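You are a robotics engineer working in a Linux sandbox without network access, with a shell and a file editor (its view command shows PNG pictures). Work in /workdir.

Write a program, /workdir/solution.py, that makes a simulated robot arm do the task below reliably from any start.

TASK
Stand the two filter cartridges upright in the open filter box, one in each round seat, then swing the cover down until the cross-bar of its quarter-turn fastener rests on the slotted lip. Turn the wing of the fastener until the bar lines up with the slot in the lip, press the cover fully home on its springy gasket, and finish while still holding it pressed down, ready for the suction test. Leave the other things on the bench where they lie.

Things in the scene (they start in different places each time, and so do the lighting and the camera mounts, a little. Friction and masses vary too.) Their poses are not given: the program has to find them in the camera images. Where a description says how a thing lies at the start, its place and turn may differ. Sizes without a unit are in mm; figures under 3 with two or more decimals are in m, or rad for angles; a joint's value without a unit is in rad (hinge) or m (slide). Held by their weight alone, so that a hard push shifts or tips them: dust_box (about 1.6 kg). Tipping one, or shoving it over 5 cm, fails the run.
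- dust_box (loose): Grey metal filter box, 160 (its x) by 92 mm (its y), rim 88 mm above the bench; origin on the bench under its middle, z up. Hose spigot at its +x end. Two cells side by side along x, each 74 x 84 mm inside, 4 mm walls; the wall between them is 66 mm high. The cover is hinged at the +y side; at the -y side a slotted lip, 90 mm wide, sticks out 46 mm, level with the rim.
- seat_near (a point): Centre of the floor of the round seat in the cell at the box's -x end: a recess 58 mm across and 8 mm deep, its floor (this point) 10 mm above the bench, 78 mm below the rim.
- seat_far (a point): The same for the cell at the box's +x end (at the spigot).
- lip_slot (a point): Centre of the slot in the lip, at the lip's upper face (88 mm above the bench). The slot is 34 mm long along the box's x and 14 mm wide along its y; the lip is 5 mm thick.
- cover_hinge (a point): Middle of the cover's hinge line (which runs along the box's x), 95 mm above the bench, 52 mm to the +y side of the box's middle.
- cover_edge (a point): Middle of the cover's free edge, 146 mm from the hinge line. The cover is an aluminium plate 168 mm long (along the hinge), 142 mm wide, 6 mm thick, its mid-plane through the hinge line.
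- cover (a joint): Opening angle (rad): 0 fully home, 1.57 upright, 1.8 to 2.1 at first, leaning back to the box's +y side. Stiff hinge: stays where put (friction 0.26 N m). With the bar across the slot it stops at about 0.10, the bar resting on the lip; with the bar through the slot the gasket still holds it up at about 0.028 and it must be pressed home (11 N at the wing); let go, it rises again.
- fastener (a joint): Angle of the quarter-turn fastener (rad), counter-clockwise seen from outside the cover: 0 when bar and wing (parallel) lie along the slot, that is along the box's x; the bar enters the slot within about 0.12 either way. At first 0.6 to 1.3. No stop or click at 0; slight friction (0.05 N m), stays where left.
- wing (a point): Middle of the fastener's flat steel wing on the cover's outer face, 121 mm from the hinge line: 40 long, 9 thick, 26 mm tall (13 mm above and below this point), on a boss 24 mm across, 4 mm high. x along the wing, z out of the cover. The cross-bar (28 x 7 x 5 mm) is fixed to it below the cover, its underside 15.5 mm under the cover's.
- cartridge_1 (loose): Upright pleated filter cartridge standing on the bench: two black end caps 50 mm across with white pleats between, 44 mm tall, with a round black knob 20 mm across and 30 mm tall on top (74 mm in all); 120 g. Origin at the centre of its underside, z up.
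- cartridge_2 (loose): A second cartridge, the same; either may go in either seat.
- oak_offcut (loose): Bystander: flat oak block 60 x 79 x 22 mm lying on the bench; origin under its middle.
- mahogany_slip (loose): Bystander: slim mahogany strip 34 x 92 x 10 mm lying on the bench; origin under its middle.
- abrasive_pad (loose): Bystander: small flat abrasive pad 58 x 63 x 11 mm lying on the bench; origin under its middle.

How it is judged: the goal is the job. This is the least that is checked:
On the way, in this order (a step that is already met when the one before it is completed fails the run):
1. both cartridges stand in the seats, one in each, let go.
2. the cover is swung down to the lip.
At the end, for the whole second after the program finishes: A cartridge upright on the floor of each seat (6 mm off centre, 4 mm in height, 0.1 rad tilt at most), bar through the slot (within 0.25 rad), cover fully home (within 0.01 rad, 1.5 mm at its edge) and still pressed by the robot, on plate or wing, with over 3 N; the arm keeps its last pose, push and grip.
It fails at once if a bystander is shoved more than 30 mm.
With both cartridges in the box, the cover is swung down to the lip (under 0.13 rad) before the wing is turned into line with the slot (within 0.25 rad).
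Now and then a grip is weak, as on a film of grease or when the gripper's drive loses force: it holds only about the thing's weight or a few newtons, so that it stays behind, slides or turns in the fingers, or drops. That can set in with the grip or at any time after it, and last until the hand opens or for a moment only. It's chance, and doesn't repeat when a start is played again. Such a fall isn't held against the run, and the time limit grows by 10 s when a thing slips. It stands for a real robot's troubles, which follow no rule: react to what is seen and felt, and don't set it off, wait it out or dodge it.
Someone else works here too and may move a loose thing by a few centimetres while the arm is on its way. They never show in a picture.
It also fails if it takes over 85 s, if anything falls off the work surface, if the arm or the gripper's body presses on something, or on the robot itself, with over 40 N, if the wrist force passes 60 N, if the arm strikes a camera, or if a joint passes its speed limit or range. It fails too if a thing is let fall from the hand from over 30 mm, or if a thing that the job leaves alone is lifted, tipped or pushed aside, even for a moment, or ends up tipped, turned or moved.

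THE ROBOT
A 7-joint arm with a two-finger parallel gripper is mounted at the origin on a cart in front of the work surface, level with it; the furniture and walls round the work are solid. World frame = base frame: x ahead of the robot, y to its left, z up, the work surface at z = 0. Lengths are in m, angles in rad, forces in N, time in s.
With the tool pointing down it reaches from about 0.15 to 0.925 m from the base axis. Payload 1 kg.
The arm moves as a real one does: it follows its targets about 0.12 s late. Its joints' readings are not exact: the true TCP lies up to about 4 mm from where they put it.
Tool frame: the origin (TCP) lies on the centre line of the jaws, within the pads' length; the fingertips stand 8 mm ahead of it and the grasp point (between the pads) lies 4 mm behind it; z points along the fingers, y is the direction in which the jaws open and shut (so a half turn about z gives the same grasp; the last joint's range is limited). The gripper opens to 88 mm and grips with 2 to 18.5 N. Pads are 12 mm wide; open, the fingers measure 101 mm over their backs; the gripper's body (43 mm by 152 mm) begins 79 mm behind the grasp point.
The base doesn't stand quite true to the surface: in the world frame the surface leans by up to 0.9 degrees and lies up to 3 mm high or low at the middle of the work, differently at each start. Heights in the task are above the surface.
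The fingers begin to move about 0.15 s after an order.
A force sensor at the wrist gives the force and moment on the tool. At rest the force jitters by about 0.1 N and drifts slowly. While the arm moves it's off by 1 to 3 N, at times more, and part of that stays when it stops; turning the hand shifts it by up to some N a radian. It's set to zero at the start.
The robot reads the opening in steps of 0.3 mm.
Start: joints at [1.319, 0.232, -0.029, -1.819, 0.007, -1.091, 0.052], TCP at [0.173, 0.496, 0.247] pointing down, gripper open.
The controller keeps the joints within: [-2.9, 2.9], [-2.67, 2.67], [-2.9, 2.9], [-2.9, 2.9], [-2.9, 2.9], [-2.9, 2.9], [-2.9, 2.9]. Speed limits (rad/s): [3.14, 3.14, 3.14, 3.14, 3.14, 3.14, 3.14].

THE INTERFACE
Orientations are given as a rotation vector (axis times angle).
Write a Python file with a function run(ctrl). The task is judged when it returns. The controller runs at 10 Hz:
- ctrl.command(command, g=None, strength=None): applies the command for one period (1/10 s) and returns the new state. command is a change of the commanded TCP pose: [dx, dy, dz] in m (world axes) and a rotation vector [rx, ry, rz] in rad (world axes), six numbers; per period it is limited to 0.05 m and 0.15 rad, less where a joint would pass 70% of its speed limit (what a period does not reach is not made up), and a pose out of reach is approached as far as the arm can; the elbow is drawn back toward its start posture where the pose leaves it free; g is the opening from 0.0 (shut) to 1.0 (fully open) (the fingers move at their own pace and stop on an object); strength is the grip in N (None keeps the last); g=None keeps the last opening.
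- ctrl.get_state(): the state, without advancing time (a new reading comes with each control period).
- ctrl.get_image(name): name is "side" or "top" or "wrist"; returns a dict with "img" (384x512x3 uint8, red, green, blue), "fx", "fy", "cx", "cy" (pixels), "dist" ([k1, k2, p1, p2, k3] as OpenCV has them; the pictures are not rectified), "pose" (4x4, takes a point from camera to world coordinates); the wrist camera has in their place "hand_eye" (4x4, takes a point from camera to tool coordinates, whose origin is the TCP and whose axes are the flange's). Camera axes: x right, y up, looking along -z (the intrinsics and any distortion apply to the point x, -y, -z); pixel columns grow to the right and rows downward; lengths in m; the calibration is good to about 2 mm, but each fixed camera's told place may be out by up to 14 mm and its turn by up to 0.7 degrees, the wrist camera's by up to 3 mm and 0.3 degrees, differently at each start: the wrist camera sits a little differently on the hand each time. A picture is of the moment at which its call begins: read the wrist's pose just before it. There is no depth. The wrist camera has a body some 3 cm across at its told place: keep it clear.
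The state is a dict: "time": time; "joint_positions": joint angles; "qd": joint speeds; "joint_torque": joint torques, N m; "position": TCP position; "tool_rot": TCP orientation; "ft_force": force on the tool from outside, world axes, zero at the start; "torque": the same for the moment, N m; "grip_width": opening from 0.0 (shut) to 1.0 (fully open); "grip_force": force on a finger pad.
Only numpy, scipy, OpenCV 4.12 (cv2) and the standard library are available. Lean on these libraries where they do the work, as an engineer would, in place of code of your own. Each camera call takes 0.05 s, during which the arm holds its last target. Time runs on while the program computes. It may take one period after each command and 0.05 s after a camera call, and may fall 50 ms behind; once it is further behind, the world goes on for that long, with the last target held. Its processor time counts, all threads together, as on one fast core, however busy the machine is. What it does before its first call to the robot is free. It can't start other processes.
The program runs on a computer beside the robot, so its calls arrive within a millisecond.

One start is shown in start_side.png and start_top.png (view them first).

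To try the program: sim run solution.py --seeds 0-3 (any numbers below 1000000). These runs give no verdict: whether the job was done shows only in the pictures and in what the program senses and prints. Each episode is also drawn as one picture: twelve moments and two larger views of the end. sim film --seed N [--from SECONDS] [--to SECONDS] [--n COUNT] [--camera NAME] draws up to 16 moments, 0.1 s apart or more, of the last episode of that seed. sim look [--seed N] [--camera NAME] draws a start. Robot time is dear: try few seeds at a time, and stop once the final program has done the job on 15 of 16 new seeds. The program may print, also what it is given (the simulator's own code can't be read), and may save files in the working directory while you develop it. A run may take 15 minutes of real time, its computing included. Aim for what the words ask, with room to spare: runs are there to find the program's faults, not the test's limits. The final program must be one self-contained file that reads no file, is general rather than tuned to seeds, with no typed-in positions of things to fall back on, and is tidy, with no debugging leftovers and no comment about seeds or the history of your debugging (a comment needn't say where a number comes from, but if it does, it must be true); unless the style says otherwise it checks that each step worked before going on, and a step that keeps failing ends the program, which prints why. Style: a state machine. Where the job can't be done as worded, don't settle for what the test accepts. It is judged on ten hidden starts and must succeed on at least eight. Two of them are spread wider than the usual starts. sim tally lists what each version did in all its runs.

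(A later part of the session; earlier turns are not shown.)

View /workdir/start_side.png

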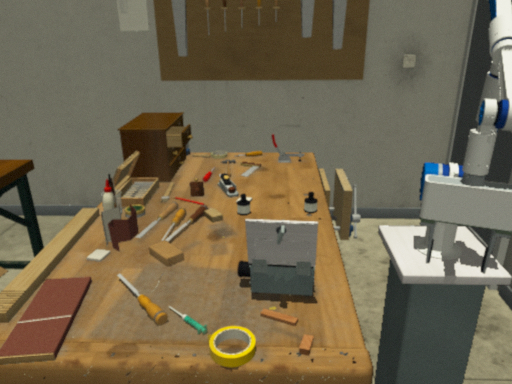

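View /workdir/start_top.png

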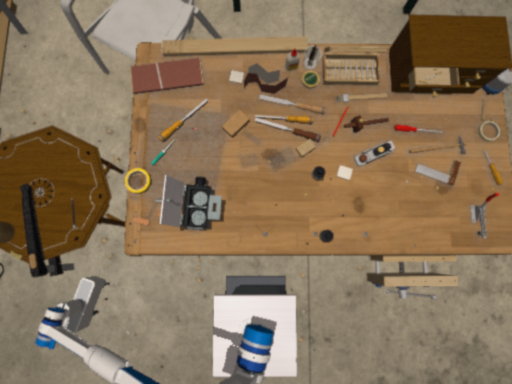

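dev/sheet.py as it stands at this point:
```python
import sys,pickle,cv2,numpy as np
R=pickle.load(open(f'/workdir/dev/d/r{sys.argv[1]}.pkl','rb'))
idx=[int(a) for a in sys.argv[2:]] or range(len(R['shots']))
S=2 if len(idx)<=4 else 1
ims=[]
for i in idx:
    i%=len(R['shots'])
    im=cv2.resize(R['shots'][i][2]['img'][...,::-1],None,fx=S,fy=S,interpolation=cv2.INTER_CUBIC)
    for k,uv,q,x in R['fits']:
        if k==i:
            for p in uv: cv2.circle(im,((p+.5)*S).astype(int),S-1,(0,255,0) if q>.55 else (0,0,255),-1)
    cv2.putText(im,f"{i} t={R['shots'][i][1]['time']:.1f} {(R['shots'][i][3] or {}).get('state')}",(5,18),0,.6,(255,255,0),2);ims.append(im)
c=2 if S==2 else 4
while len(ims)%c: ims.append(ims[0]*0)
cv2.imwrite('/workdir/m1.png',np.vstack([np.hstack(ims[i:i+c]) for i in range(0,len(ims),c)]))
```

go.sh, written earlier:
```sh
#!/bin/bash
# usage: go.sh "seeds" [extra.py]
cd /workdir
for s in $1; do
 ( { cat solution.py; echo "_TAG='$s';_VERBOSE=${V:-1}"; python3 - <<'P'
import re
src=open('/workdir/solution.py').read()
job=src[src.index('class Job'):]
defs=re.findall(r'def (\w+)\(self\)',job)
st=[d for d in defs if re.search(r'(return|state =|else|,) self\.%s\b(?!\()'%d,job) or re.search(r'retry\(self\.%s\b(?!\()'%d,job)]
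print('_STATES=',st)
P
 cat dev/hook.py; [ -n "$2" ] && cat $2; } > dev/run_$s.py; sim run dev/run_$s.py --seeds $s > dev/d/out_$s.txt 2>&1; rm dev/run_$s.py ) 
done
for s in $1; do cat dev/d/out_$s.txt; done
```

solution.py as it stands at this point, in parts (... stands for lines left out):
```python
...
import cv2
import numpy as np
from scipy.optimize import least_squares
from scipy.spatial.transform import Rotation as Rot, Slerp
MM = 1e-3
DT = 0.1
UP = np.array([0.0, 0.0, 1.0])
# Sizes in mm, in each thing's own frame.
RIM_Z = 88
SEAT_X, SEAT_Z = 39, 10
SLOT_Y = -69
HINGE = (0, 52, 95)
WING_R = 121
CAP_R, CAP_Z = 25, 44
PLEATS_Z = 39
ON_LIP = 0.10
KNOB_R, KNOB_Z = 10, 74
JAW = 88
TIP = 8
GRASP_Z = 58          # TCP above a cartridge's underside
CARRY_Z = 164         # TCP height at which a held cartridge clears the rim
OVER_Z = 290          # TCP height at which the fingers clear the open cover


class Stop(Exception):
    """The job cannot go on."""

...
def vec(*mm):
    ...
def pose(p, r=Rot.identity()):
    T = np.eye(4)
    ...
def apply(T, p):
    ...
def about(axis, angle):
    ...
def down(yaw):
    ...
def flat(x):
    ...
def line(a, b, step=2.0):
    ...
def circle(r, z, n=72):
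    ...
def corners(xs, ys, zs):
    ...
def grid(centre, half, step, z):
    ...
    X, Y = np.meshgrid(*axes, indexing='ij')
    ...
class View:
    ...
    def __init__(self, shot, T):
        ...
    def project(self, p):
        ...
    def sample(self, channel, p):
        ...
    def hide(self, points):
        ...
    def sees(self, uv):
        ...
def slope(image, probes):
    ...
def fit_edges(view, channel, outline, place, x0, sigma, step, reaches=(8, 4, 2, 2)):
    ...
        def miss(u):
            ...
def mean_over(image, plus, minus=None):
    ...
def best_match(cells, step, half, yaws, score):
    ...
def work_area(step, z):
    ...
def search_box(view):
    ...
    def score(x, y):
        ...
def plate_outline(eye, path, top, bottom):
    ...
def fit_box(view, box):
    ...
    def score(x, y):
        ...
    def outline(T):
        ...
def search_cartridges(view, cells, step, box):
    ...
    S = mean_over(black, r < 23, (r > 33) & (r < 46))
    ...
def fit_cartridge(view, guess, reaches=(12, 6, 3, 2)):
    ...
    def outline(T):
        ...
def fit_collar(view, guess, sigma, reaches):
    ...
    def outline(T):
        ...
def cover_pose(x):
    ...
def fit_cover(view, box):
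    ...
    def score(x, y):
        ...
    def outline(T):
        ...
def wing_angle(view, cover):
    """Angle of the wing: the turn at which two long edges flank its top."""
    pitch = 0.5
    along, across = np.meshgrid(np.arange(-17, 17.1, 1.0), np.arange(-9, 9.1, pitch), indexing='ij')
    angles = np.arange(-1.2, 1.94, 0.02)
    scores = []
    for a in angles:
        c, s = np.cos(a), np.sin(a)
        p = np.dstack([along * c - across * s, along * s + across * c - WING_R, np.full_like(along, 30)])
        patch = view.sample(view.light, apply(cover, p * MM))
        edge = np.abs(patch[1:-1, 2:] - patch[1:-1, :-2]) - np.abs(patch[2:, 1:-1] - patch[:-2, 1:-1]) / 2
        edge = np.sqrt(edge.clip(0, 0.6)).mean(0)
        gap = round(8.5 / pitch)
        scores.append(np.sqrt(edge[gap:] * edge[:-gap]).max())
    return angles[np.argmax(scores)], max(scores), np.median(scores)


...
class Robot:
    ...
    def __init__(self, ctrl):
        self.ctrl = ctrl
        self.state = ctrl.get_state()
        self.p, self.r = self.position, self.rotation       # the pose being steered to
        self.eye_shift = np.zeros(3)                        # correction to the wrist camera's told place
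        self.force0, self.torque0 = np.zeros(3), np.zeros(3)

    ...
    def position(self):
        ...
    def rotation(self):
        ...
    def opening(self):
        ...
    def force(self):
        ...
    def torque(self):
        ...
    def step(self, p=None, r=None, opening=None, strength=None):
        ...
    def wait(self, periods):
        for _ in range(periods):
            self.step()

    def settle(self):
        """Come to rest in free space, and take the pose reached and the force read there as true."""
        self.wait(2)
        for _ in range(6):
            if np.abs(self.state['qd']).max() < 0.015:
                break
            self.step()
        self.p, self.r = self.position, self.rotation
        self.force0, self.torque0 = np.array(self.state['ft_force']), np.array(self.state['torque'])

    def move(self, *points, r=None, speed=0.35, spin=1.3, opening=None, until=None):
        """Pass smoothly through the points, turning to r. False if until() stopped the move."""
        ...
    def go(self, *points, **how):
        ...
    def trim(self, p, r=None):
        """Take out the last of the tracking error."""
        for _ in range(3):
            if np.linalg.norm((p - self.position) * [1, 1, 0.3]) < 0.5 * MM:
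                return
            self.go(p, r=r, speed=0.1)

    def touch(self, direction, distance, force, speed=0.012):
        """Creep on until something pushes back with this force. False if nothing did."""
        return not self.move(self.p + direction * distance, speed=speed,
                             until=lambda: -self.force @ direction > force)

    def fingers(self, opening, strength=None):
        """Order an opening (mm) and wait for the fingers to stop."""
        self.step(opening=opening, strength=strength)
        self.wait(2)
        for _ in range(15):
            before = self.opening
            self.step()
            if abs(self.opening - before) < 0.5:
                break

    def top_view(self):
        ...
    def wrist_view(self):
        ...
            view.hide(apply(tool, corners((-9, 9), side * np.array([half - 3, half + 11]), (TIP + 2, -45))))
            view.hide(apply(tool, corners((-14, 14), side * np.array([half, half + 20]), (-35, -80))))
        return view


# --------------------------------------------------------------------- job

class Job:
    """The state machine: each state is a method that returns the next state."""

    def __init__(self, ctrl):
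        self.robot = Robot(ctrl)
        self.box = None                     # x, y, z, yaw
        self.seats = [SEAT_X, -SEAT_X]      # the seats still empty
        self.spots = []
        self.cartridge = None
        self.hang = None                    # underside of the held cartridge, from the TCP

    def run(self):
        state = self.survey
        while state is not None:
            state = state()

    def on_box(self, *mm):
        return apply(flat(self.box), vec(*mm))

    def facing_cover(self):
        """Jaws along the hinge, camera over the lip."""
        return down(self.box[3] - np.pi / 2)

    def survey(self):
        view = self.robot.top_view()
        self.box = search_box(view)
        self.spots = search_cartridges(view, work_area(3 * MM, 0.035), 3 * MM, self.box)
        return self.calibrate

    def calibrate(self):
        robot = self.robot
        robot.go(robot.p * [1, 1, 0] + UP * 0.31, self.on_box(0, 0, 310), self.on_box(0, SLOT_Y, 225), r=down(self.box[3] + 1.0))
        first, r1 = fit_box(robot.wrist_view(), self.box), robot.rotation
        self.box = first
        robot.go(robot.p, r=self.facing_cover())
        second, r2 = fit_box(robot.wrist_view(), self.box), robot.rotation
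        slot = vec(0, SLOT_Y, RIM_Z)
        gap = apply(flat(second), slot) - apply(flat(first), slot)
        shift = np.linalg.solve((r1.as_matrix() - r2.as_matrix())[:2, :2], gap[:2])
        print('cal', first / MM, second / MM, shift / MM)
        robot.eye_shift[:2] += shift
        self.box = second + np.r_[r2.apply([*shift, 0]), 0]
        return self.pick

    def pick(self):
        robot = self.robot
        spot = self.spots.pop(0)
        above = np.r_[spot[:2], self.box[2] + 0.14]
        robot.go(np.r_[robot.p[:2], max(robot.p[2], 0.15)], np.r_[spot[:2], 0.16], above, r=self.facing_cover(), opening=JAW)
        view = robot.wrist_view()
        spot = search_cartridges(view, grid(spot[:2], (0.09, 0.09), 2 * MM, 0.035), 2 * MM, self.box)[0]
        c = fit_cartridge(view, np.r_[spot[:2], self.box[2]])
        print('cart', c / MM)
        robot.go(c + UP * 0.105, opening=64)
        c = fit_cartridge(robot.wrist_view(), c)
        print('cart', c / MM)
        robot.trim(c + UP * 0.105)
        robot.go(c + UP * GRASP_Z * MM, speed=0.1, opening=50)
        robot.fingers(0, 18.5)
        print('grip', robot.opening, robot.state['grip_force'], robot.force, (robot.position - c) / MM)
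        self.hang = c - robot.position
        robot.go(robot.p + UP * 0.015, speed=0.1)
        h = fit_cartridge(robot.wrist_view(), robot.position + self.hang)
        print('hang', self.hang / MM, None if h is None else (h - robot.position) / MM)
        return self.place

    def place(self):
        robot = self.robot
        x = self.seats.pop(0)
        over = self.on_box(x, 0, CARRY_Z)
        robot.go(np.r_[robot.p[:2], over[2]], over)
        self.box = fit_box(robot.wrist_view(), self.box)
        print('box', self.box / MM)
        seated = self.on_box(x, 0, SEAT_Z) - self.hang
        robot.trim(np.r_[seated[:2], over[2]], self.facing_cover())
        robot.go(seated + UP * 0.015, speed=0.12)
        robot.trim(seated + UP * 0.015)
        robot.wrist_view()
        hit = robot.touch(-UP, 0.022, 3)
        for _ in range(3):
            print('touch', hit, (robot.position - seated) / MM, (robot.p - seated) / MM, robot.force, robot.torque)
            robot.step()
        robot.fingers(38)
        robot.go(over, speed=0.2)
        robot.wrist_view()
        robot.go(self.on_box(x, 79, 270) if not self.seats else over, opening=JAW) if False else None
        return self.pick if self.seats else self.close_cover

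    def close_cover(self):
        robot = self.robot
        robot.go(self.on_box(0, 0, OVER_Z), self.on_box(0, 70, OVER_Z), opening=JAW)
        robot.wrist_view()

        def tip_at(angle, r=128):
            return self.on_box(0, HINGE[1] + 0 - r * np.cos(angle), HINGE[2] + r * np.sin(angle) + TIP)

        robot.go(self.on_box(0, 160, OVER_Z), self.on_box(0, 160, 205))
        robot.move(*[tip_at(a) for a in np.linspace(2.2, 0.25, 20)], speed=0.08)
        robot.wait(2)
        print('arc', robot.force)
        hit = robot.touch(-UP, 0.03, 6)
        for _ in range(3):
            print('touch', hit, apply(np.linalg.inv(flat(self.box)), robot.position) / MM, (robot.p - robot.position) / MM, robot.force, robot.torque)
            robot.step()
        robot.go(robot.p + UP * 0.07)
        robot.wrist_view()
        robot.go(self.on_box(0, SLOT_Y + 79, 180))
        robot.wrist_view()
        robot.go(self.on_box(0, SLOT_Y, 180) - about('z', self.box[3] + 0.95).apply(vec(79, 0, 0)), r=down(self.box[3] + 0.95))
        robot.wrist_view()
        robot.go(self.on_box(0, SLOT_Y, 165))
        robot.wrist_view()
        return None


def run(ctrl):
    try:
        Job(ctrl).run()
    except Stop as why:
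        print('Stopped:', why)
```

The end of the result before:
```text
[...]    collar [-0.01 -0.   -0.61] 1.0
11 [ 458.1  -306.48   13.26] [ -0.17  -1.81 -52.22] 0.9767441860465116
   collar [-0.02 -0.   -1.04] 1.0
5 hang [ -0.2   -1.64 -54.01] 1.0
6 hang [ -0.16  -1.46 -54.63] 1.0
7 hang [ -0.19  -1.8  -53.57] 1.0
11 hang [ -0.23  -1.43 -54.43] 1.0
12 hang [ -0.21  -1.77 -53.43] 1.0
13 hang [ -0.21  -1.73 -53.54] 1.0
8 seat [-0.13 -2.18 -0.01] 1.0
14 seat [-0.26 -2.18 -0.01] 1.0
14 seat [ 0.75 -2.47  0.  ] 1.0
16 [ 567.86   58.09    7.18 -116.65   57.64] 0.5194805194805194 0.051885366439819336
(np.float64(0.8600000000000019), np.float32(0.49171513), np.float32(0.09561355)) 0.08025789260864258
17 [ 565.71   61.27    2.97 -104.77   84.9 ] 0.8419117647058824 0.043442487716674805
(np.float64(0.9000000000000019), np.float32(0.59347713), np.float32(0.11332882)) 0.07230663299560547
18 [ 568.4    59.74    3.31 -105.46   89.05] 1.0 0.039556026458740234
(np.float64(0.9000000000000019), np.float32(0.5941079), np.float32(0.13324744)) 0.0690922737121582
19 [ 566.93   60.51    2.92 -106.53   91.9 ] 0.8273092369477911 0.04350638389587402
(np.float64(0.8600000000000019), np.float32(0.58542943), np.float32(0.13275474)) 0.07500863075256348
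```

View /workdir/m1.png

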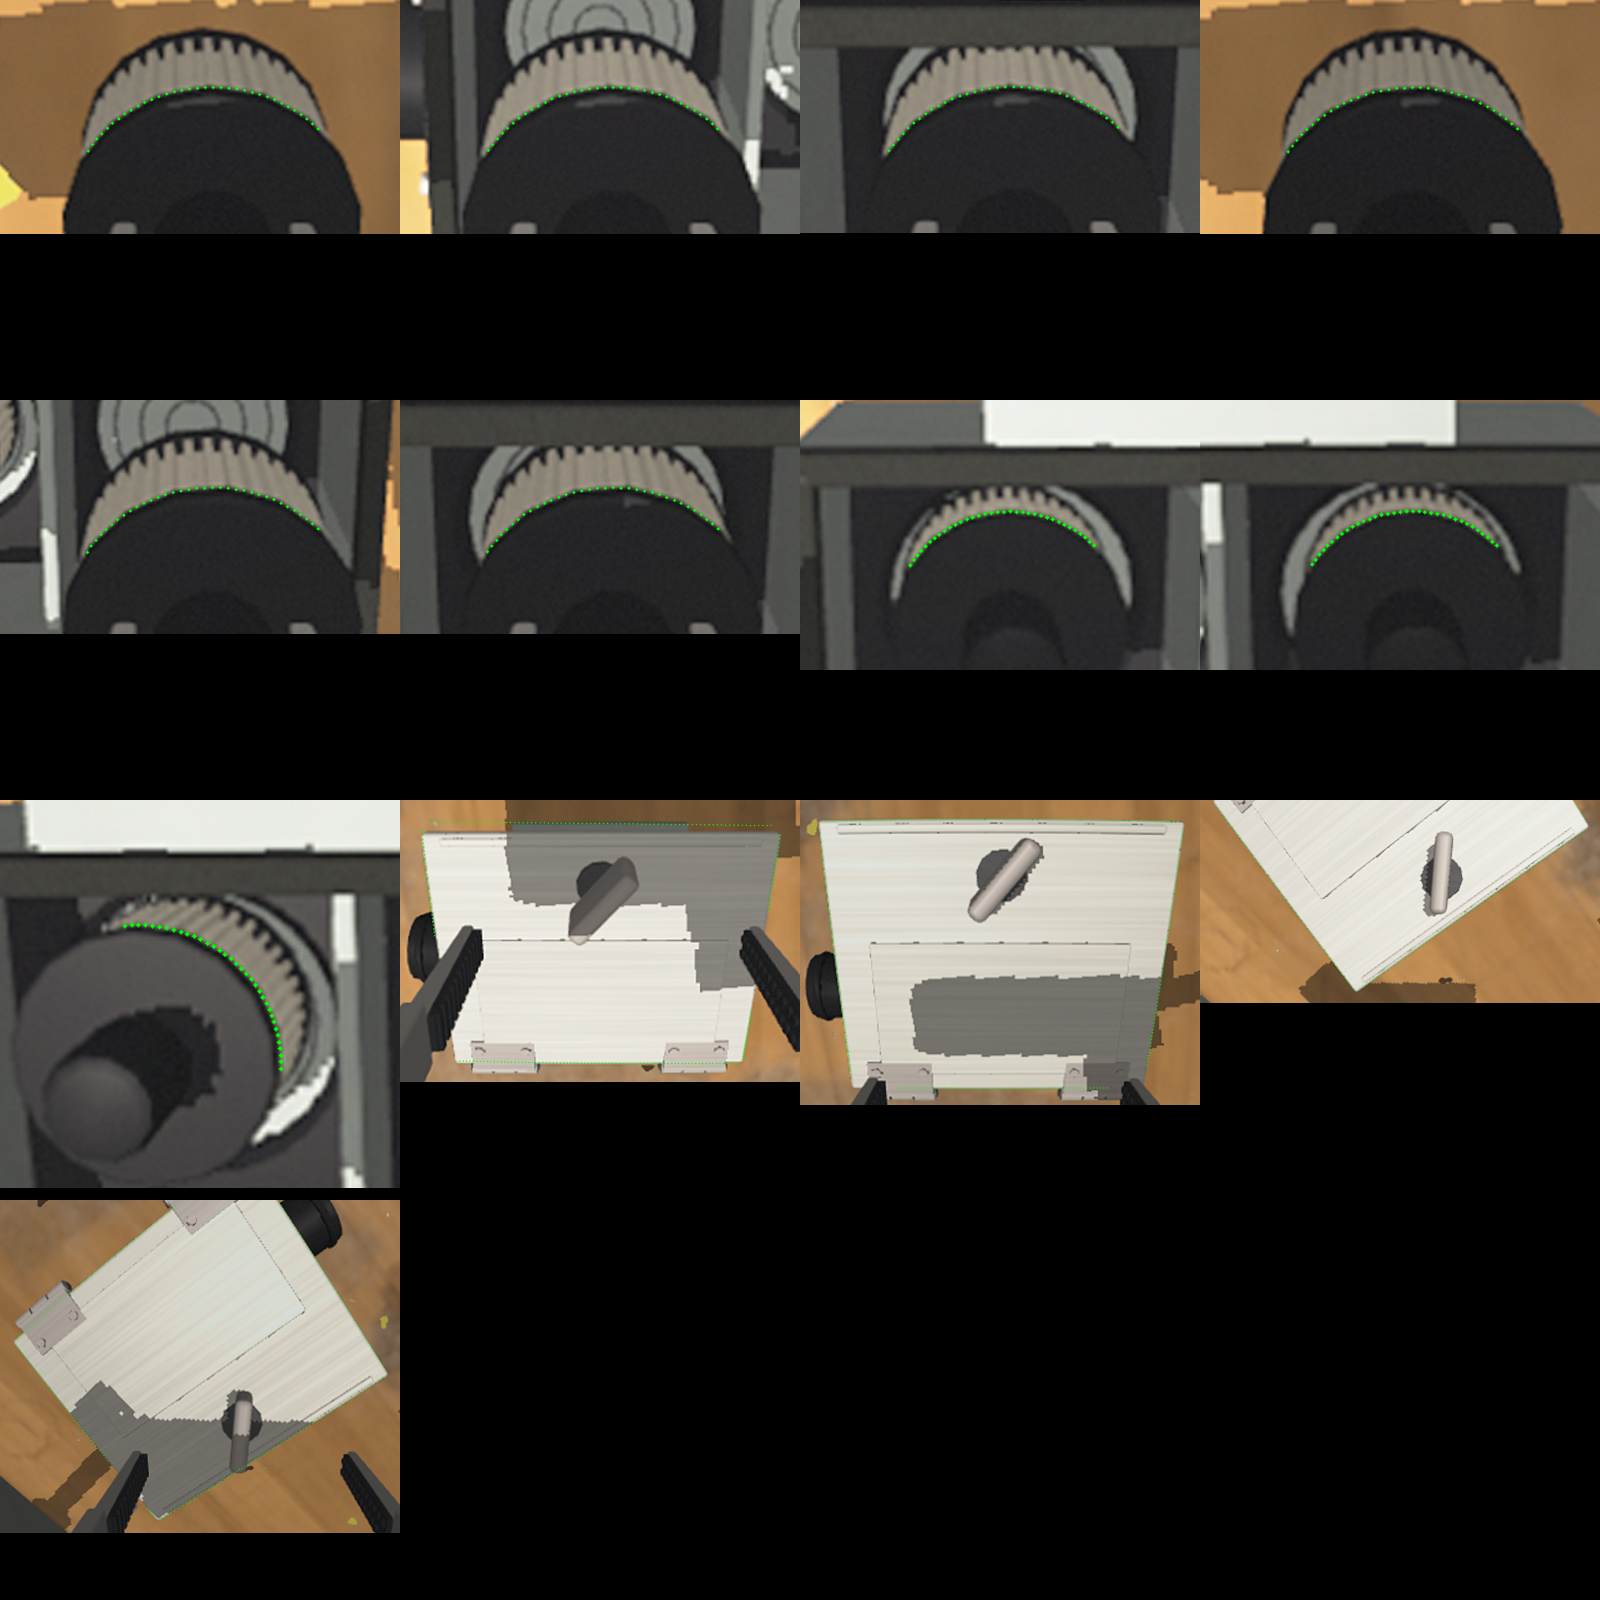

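```bash
cd /workdir; python3 - <<'E'
s=open('solution.py').read()
s=s.replace("PLEATS_Z = 39","PLEATS_Z = 38").replace("CARRY_Z = 164","CARRY_Z = 172")
old=s[s.index("        self.wait(2)\n        for _ in range(6):"):s.index("        self.p, self.r = self.position, self.rotation\n        self.force0, self.torque0 = np.array")]
s=s.replace(old,'''        self.step()
        for _ in range(5):
            p, r = self.position, self.rotation
            self.step()
            if np.linalg.norm(self.position - p) < 0.7 * MM and (self.rotation * r.inv()).magnitude() < 0.003:
                break
''')
s=s.replace("< 0.5 * MM:\n                return","< 0.7 * MM:\n                return")
s=s.replace("spin=1.3","spin=1.45").replace("speed=0.012","speed=0.015")
s=s.replace('''        self.step(opening=opening, strength=strength)
        self.wait(2)''','''        self.step(opening=opening, strength=strength)
        self.step()''')
s=s.replace("    return angles[np.argmax(scores)], max(scores), np.median(scores)","    return angles[np.argmax(scores)] if max(scores) > 1.8 * np.median(scores) else None")
i=s.index("class Job:");j=s.index("def run(ctrl):\n    try")
s=s[:i]+'''class Job:
    """The state machine: each state is a method that returns the next state."""

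    def __init__(self, ctrl):
        self.robot = Robot(ctrl)
        self.failures = {}
        self.box = None                     # x, y, z, yaw
        self.seats = [SEAT_X, -SEAT_X]      # the seats still empty
        self.spots = []
        self.cartridge = None
        self.hang = None                    # underside of the held cartridge, from the TCP

    def run(self):
        state = self.survey
        while state is not None:
            state = state()

    def retry(self, state, why, limit=3):
        self.failures[why] = self.failures.get(why, 0) + 1
        if self.failures[why] > limit:
            raise Stop(why)
        print(f'{why}; trying again')
        return state

    def on_box(self, *mm):
        return apply(flat(self.box), vec(*mm))

    def facing_cover(self):
        """Jaws along the hinge, camera over the lip."""
        return down(self.box[3] - np.pi / 2)

    def survey(self):
        view = self.robot.top_view()
        self.box = search_box(view)
        self.spots = search_cartridges(view, work_area(3 * MM, 0.035), 3 * MM, self.box)
        return self.calibrate

    def calibrate(self):
        robot = self.robot
        slot = vec(0, SLOT_Y, RIM_Z)
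        reach = vec(79, 0, 0)
        r = down(self.box[3] + 0.7)
        robot.go(robot.p * [1, 1, 0] + UP * 0.30, self.on_box(0, 20, 300), self.on_box(0, SLOT_Y, 190) - r.apply(reach), r=r, speed=0.42)
        first, r1 = fit_box(robot.wrist_view(), self.box), robot.rotation
        self.box = first
        r = self.facing_cover()
        robot.go(self.on_box(0, -10, 190), r=r)
        second, r2 = fit_box(robot.wrist_view(), self.box), robot.rotation
        gap = apply(flat(second), slot) - apply(flat(first), slot)
        shift = np.linalg.solve((r1.as_matrix() - r2.as_matrix())[:2, :2], gap[:2])
        print('cal', shift / MM)
        robot.eye_shift[:2] += shift
        self.box = second + np.r_[r2.apply([*shift, 0]), 0]
        return self.approach

    def approach(self):
        robot = self.robot
        spot = self.spots.pop(0)
        robot.go(np.r_[spot[:2], 0.16], np.r_[spot[:2], self.box[2] + 0.14], r=self.facing_cover(), opening=JAW)
        view = robot.wrist_view()
        spot = search_cartridges(view, grid(spot[:2], (0.09, 0.09), 2 * MM, 0.035), 2 * MM, self.box)[0]
        self.cartridge = fit_cartridge(view, np.r_[spot[:2], self.box[2]])
        return self.grasp

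    def grasp(self):
        robot = self.robot
        robot.go(self.cartridge + UP * 0.1, opening=64)
        c = self.cartridge = fit_cartridge(robot.wrist_view(), self.cartridge)
        robot.trim(c + UP * 0.1)
        robot.go(c + UP * GRASP_Z * MM, speed=0.12, opening=50)
        robot.fingers(0, 18.5)
        print('grip', robot.opening, robot.state['grip_force'], robot.force, (robot.position - c) / MM)
        self.hang = c - robot.position
        robot.go(robot.p + UP * 0.015, speed=0.1)
        h = self.in_hand()
        if h is None or h[2] < self.hang[2] - 0.005:
            robot.go(robot.p - UP * 0.012, speed=0.1)
            robot.fingers(64)
            return self.retry(self.grasp, 'slip')
        self.hang = h
        return self.carry

    def in_hand(self):
        robot = self.robot
        seen = fit_collar(robot.wrist_view(), robot.position + self.hang - UP * 0.005, (0.0005, 0.0005, 0.02), (14, 6, 3, 2))
        print('hand', round(robot.state['time'], 1), round(robot.opening, 1), round(robot.state['grip_force'], 1), None if seen is None else (seen - robot.position) / MM)
        return None if seen is None else seen - robot.position

    def carry(self):
        robot = self.robot
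        over = self.on_box(self.seats[0], 0, CARRY_Z)
        robot.go(np.r_[robot.p[:2], over[2]], over)
        return self.seat

    def seat(self):
        robot = self.robot
        x = self.seats.pop(0)
        over = self.on_box(x, 0, CARRY_Z)
        self.box = fit_box(robot.wrist_view(), self.box)
        if self.in_hand() is None:
            robot.top_view()
            robot.wait(10)
            robot.top_view()
            raise Stop('lost')
        seated = self.on_box(x, 0, SEAT_Z) - self.hang
        robot.trim(np.r_[seated[:2], over[2]], self.facing_cover())
        robot.go(seated + UP * 0.013, speed=0.15)
        self.in_hand()
        robot.trim(seated + UP * 0.013)
        hit = robot.touch(-UP, 0.022, 2.5)
        print('touch', hit, (robot.position - seated) / MM, (robot.p - seated) / MM, robot.force, robot.torque)
        robot.step(robot.position)
        robot.fingers(38)
        robot.go(over, speed=0.25)
        c = fit_collar(robot.wrist_view(), self.on_box(x, 0, SEAT_Z), (.005, .005, .0002), (8, 4, 2))
        print('seated', (c - self.on_box(x, 0, SEAT_Z)) / MM)
        return self.approach if self.seats else self.close_cover

    def close_cover(self):
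        robot = self.robot

        def tip_at(angle, r=128):
            return self.on_box(0, HINGE[1] - r * np.cos(angle), HINGE[2] + r * np.sin(angle) + TIP)

        robot.go(self.on_box(0, 0, OVER_Z), self.on_box(0, 170, OVER_Z), self.on_box(0, 170, 200), opening=JAW)
        robot.move(*[tip_at(a) for a in np.linspace(2.25, 0.19, 20)], speed=0.13)
        hit = robot.touch(-UP, 0.02, 4)
        print('touch', hit, apply(np.linalg.inv(flat(self.box)), robot.position) / MM, robot.force)
        robot.go(robot.p + UP * 0.055)
        robot.go(self.on_box(0, SLOT_Y, 175), r=down(self.box[3] + 0.95))
        return self.turn_wing

    def turn_wing(self):
        robot = self.robot
        view = robot.wrist_view()
        x = fit_cover(view, self.box)
        self.box, cover = x[:4], cover_pose(x)
        angle = wing_angle(view, cover)
        print('wing', angle)
        tilt = Rot.from_matrix(cover[:3, :3])
        above, on = apply(cover, vec(0, -WING_R, 55)), apply(cover, vec(0, -WING_R, 20))
        robot.go(above, r=tilt * down(angle), opening=36)
        robot.trim(above)
        robot.go(on, speed=0.1)
        robot.fingers(0, 18.5)
        print('grip', robot.opening, robot.force, robot.torque)
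        robot.move(on, r=tilt * down(0), spin=0.9)
        robot.wait(3)
        print('turned', robot.opening, robot.force, robot.torque)
        robot.fingers(50)
        robot.go(apply(cover, vec(0, -WING_R, 65)), opening=70)
        view = robot.wrist_view()
        x = fit_cover(view, self.box)
        self.box, cover = x[:4], cover_pose(x)
        print('wing', wing_angle(view, cover))
        return self.press

    def press(self):
        robot = self.robot
        robot.go(self.on_box(0, -40, 165), self.on_box(0, -40, 122), r=down(self.box[3]), opening=0, speed=0.15)
        for _ in range(40):
            robot.step(robot.p - UP * (0.0012 if robot.force[2] < 20 else 0))
            print('press', apply(np.linalg.inv(flat(self.box)), robot.position) / MM, robot.force)
        robot.wrist_view()
        return None


'''+s[j:]
open('solution.py','w').write(s)
E
dev/go.sh 20; python3 dev/sheet.py 20
```

View /workdir/m1.png

```text
seed 20: ran (48.1 s, 0.3 s of it while the program computed)
  peaks (forces smoothed over 0.04 s; joint_speed as a share of its limit): {'wrist_N': 31.29, 'joint_speed': 0.47}; upsets: ['cartridge_1 was moved 26 mm at 2.6 s']
  printed:
    [0.0] survey
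    [0.0] calibrate
       fit#1 fit_box q=0.99 [597.59  -9.96   3.53   7.03]
       fit#2 fit_box q=0.96 [598.88  -9.06   2.82   8.26]
    cal [0.78 0.48]
    [5.6] approach
       fit#3 fit_cartridge q=0.83 [ 446.16 -137.7     1.26]
    [7.0] grasp
       fit#4 fit_cartridge q=0.87 [ 445.57 -138.09    1.31]
    grip 19.620245120290512 18.495337665081024 [ 0.12 -0.05 -0.59] [-0.23  0.1  57.86]
       fit#5 fit_collar q=0.94 [ 446.23 -138.06   18.18]
    hand 10.2 19.6 18.5 [  0.78  -0.06 -56.13]
    [10.2] carry
    [11.8] seat
       fit#6 fit_box q=0.95 [598.12  -9.73   2.23   5.32]
       fit#7 fit_collar q=1.00 [637.61 -10.13 119.24]
    hand 11.8 19.6 18.5 [  0.77  -0.02 -56.21]
       fit#8 fit_collar q=1.00 [637.69  -9.52  25.77]
    hand 14.4 19.6 18.5 [  0.86  -0.06 -56.16]
    touch True [ 0.21 -0.05  1.2 ] [ 0.49 -0.   -0.36] [-0.85  0.09  4.03] [ 0.02  0.12 -0.01]
       fit#9 fit_collar q=1.00 [637.65  -8.77  12.22]
    seated [ 0.53  0.75 -0.01]
    [17.1] approach
       fit#10 fit_cartridge q=0.83 [ 525.6  -292.07    3.23]
    [18.9] grasp
       fit#11 fit_cartridge q=0.89 [ 525.18 -292.25    3.14]
    grip 19.620245120290512 18.498358726501465 [-0.43  0.18  0.62] [-0.51 -0.32 57.67]
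       fit#12 fit_collar q=1.00 [ 525.46 -292.43   21.04]
    hand 21.7 19.6 18.5 [  0.79  -0.01 -55.1 ]
    [21.7] carry
    [23.4] seat
       fit#13 fit_box q=1.00 [598.05 -10.69   3.57   6.28]
       fit#14 fit_collar q=1.00 [560.26 -10.49 120.31]
    hand 23.5 19.6 18.5 [  0.84  -0.2  -54.55]
       fit#15 fit_collar q=1.00 [558.59 -11.09  27.06]
    hand 25.2 19.6 18.5 [  0.8   -0.22 -54.46]
    touch True [-0.56 -0.08 -0.31] [-0.47  0.06 -2.55] [-2.44  0.44  8.9 ] [ 0.11  0.43 -0.  ]
       fit#16 fit_collar q=1.00 [558.56 -10.3   13.57]
    seated [-0.48  0.64 -0.  ]
    [28.1] close_cover
    touch True [ -0.4  -74.21 117.93] [-2.82  0.07  7.17]
    [36.6] turn_wing
       fit#17 fit_cover q=0.83 [596.8   -9.64   0.66   3.77 102.77]
    wing 0.6200000000000017
    grip 8.97875624148888 [ 0.56 -1.11 -0.65] [-0.26 -0.19  0.07]
    turned 8.97875624148888 [ 2.71 -2.25 -1.94] [-0.28 -0.48  0.12]
       fit#18 fit_cover q=0.77 [597.85  -9.12   1.07   3.4   97.58]
    wing 0.020000000000001128
    [41.6] press
    press [  0.21 -40.   122.02] [-0.06  0.04 -0.1 ]
    press [  0.14 -39.91 121.28] [ 0.04  0.12 -0.32]
    press [  0.05 -39.97 120.  ] [ 0.21 -0.18  0.14]
    press [  0.01 -40.03 118.68] [ 0.14 -0.24 -0.05]
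    press [ -0.   -40.09 117.43] [-0.02 -0.18 -0.38]
    press [  0.03 -40.18 116.4 ] [-0.46 -0.25  0.58]
    press [  0.03 -40.33 115.24] [-0.21 -0.08  0.5 ]
    press [  0.05 -40.44 113.98] [-0.23 -0.35  0.62]
    press [  0.05 -40.57 112.75] [-0.34 -0.84  0.9 ]
    press [  0.07 -40.62 111.53] [ 0.25 -1.08  0.47]
    press [  0.09 -40.5  110.3 ] [ 0.22 -0.8   0.54]
    press [  0.15 -40.5  109.74] [-1.7  -0.28  5.44]
    press [  0.19 -40.55 109.34] [-2.66 -0.31  7.81]
    press [  0.21 -40.6  108.58] [-3.54 -0.28  9.22]
    press [  0.23 -40.64 107.83] [-4.22 -0.02 10.9 ]
    press [  0.25 -40.68 107.09] [-5.05  0.21 12.86]
    press [  0.3  -40.71 106.84] [-7.19  0.69 17.68]
    press [  0.34 -40.74 106.75] [-9.27  1.06 22.17]
    press [  0.36 -40.78 106.69] [-10.58   1.53  24.99]
    press [  0.37 -40.77 106.66] [-11.11   1.71  25.98]
    press [  0.37 -40.77 106.66] [-11.25   1.49  26.16]
    press [  0.38 -40.77 106.65] [-11.31   1.66  26.65]
    press [  0.38 -40.78 106.64] [-11.53   1.58  26.75]
    press [  0.38 -40.78 106.64] [-11.65   1.63  27.19]
    press [  0.38 -40.79 106.63] [-11.84   1.61  27.38]
    press [  0.87 -40.87 106.66] [-9.9   1.35 26.3 ]
    press [  0.87 -40.88 106.65] [-10.14   1.34  26.33]
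    press [  0.88 -40.88 106.65] [-10.27   1.23  26.8 ]
    press [  0.88 -40.88 106.65] [-10.46   1.23  26.91]
    press [  0.89 -40.88 106.65] [-10.7    1.37  27.03]
    press [  0.89 -40.88 106.64] [-10.7    1.34  27.18]
    press [  0.89 -40.88 106.64] [-10.91   1.27  27.57]
    press [  0.9  -40.89 106.64] [-11.05   1.41  27.63]
    press [  0.9  -40.88 106.63] [-11.17   1.4   27.81]
    press [  0.9  -40.88 106.63] [-11.35   1.64  27.97]
    press [  0.91 -40.89 106.62] [-11.55   1.4   27.98]
    press [  0.91 -40.9  106.62] [-11.61   1.53  28.15]
    press [  0.92 -40.89 106.63] [-11.78   1.49  28.46]
    press [  0.92 -40.9  106.62] [-11.89   1.59  28.53]
    press [  0.92 -40.89 106.62] [-11.98   1.42  28.57]
seed 20 drawn, picture: /workdir/pics/film_4_20.png
1 run
```

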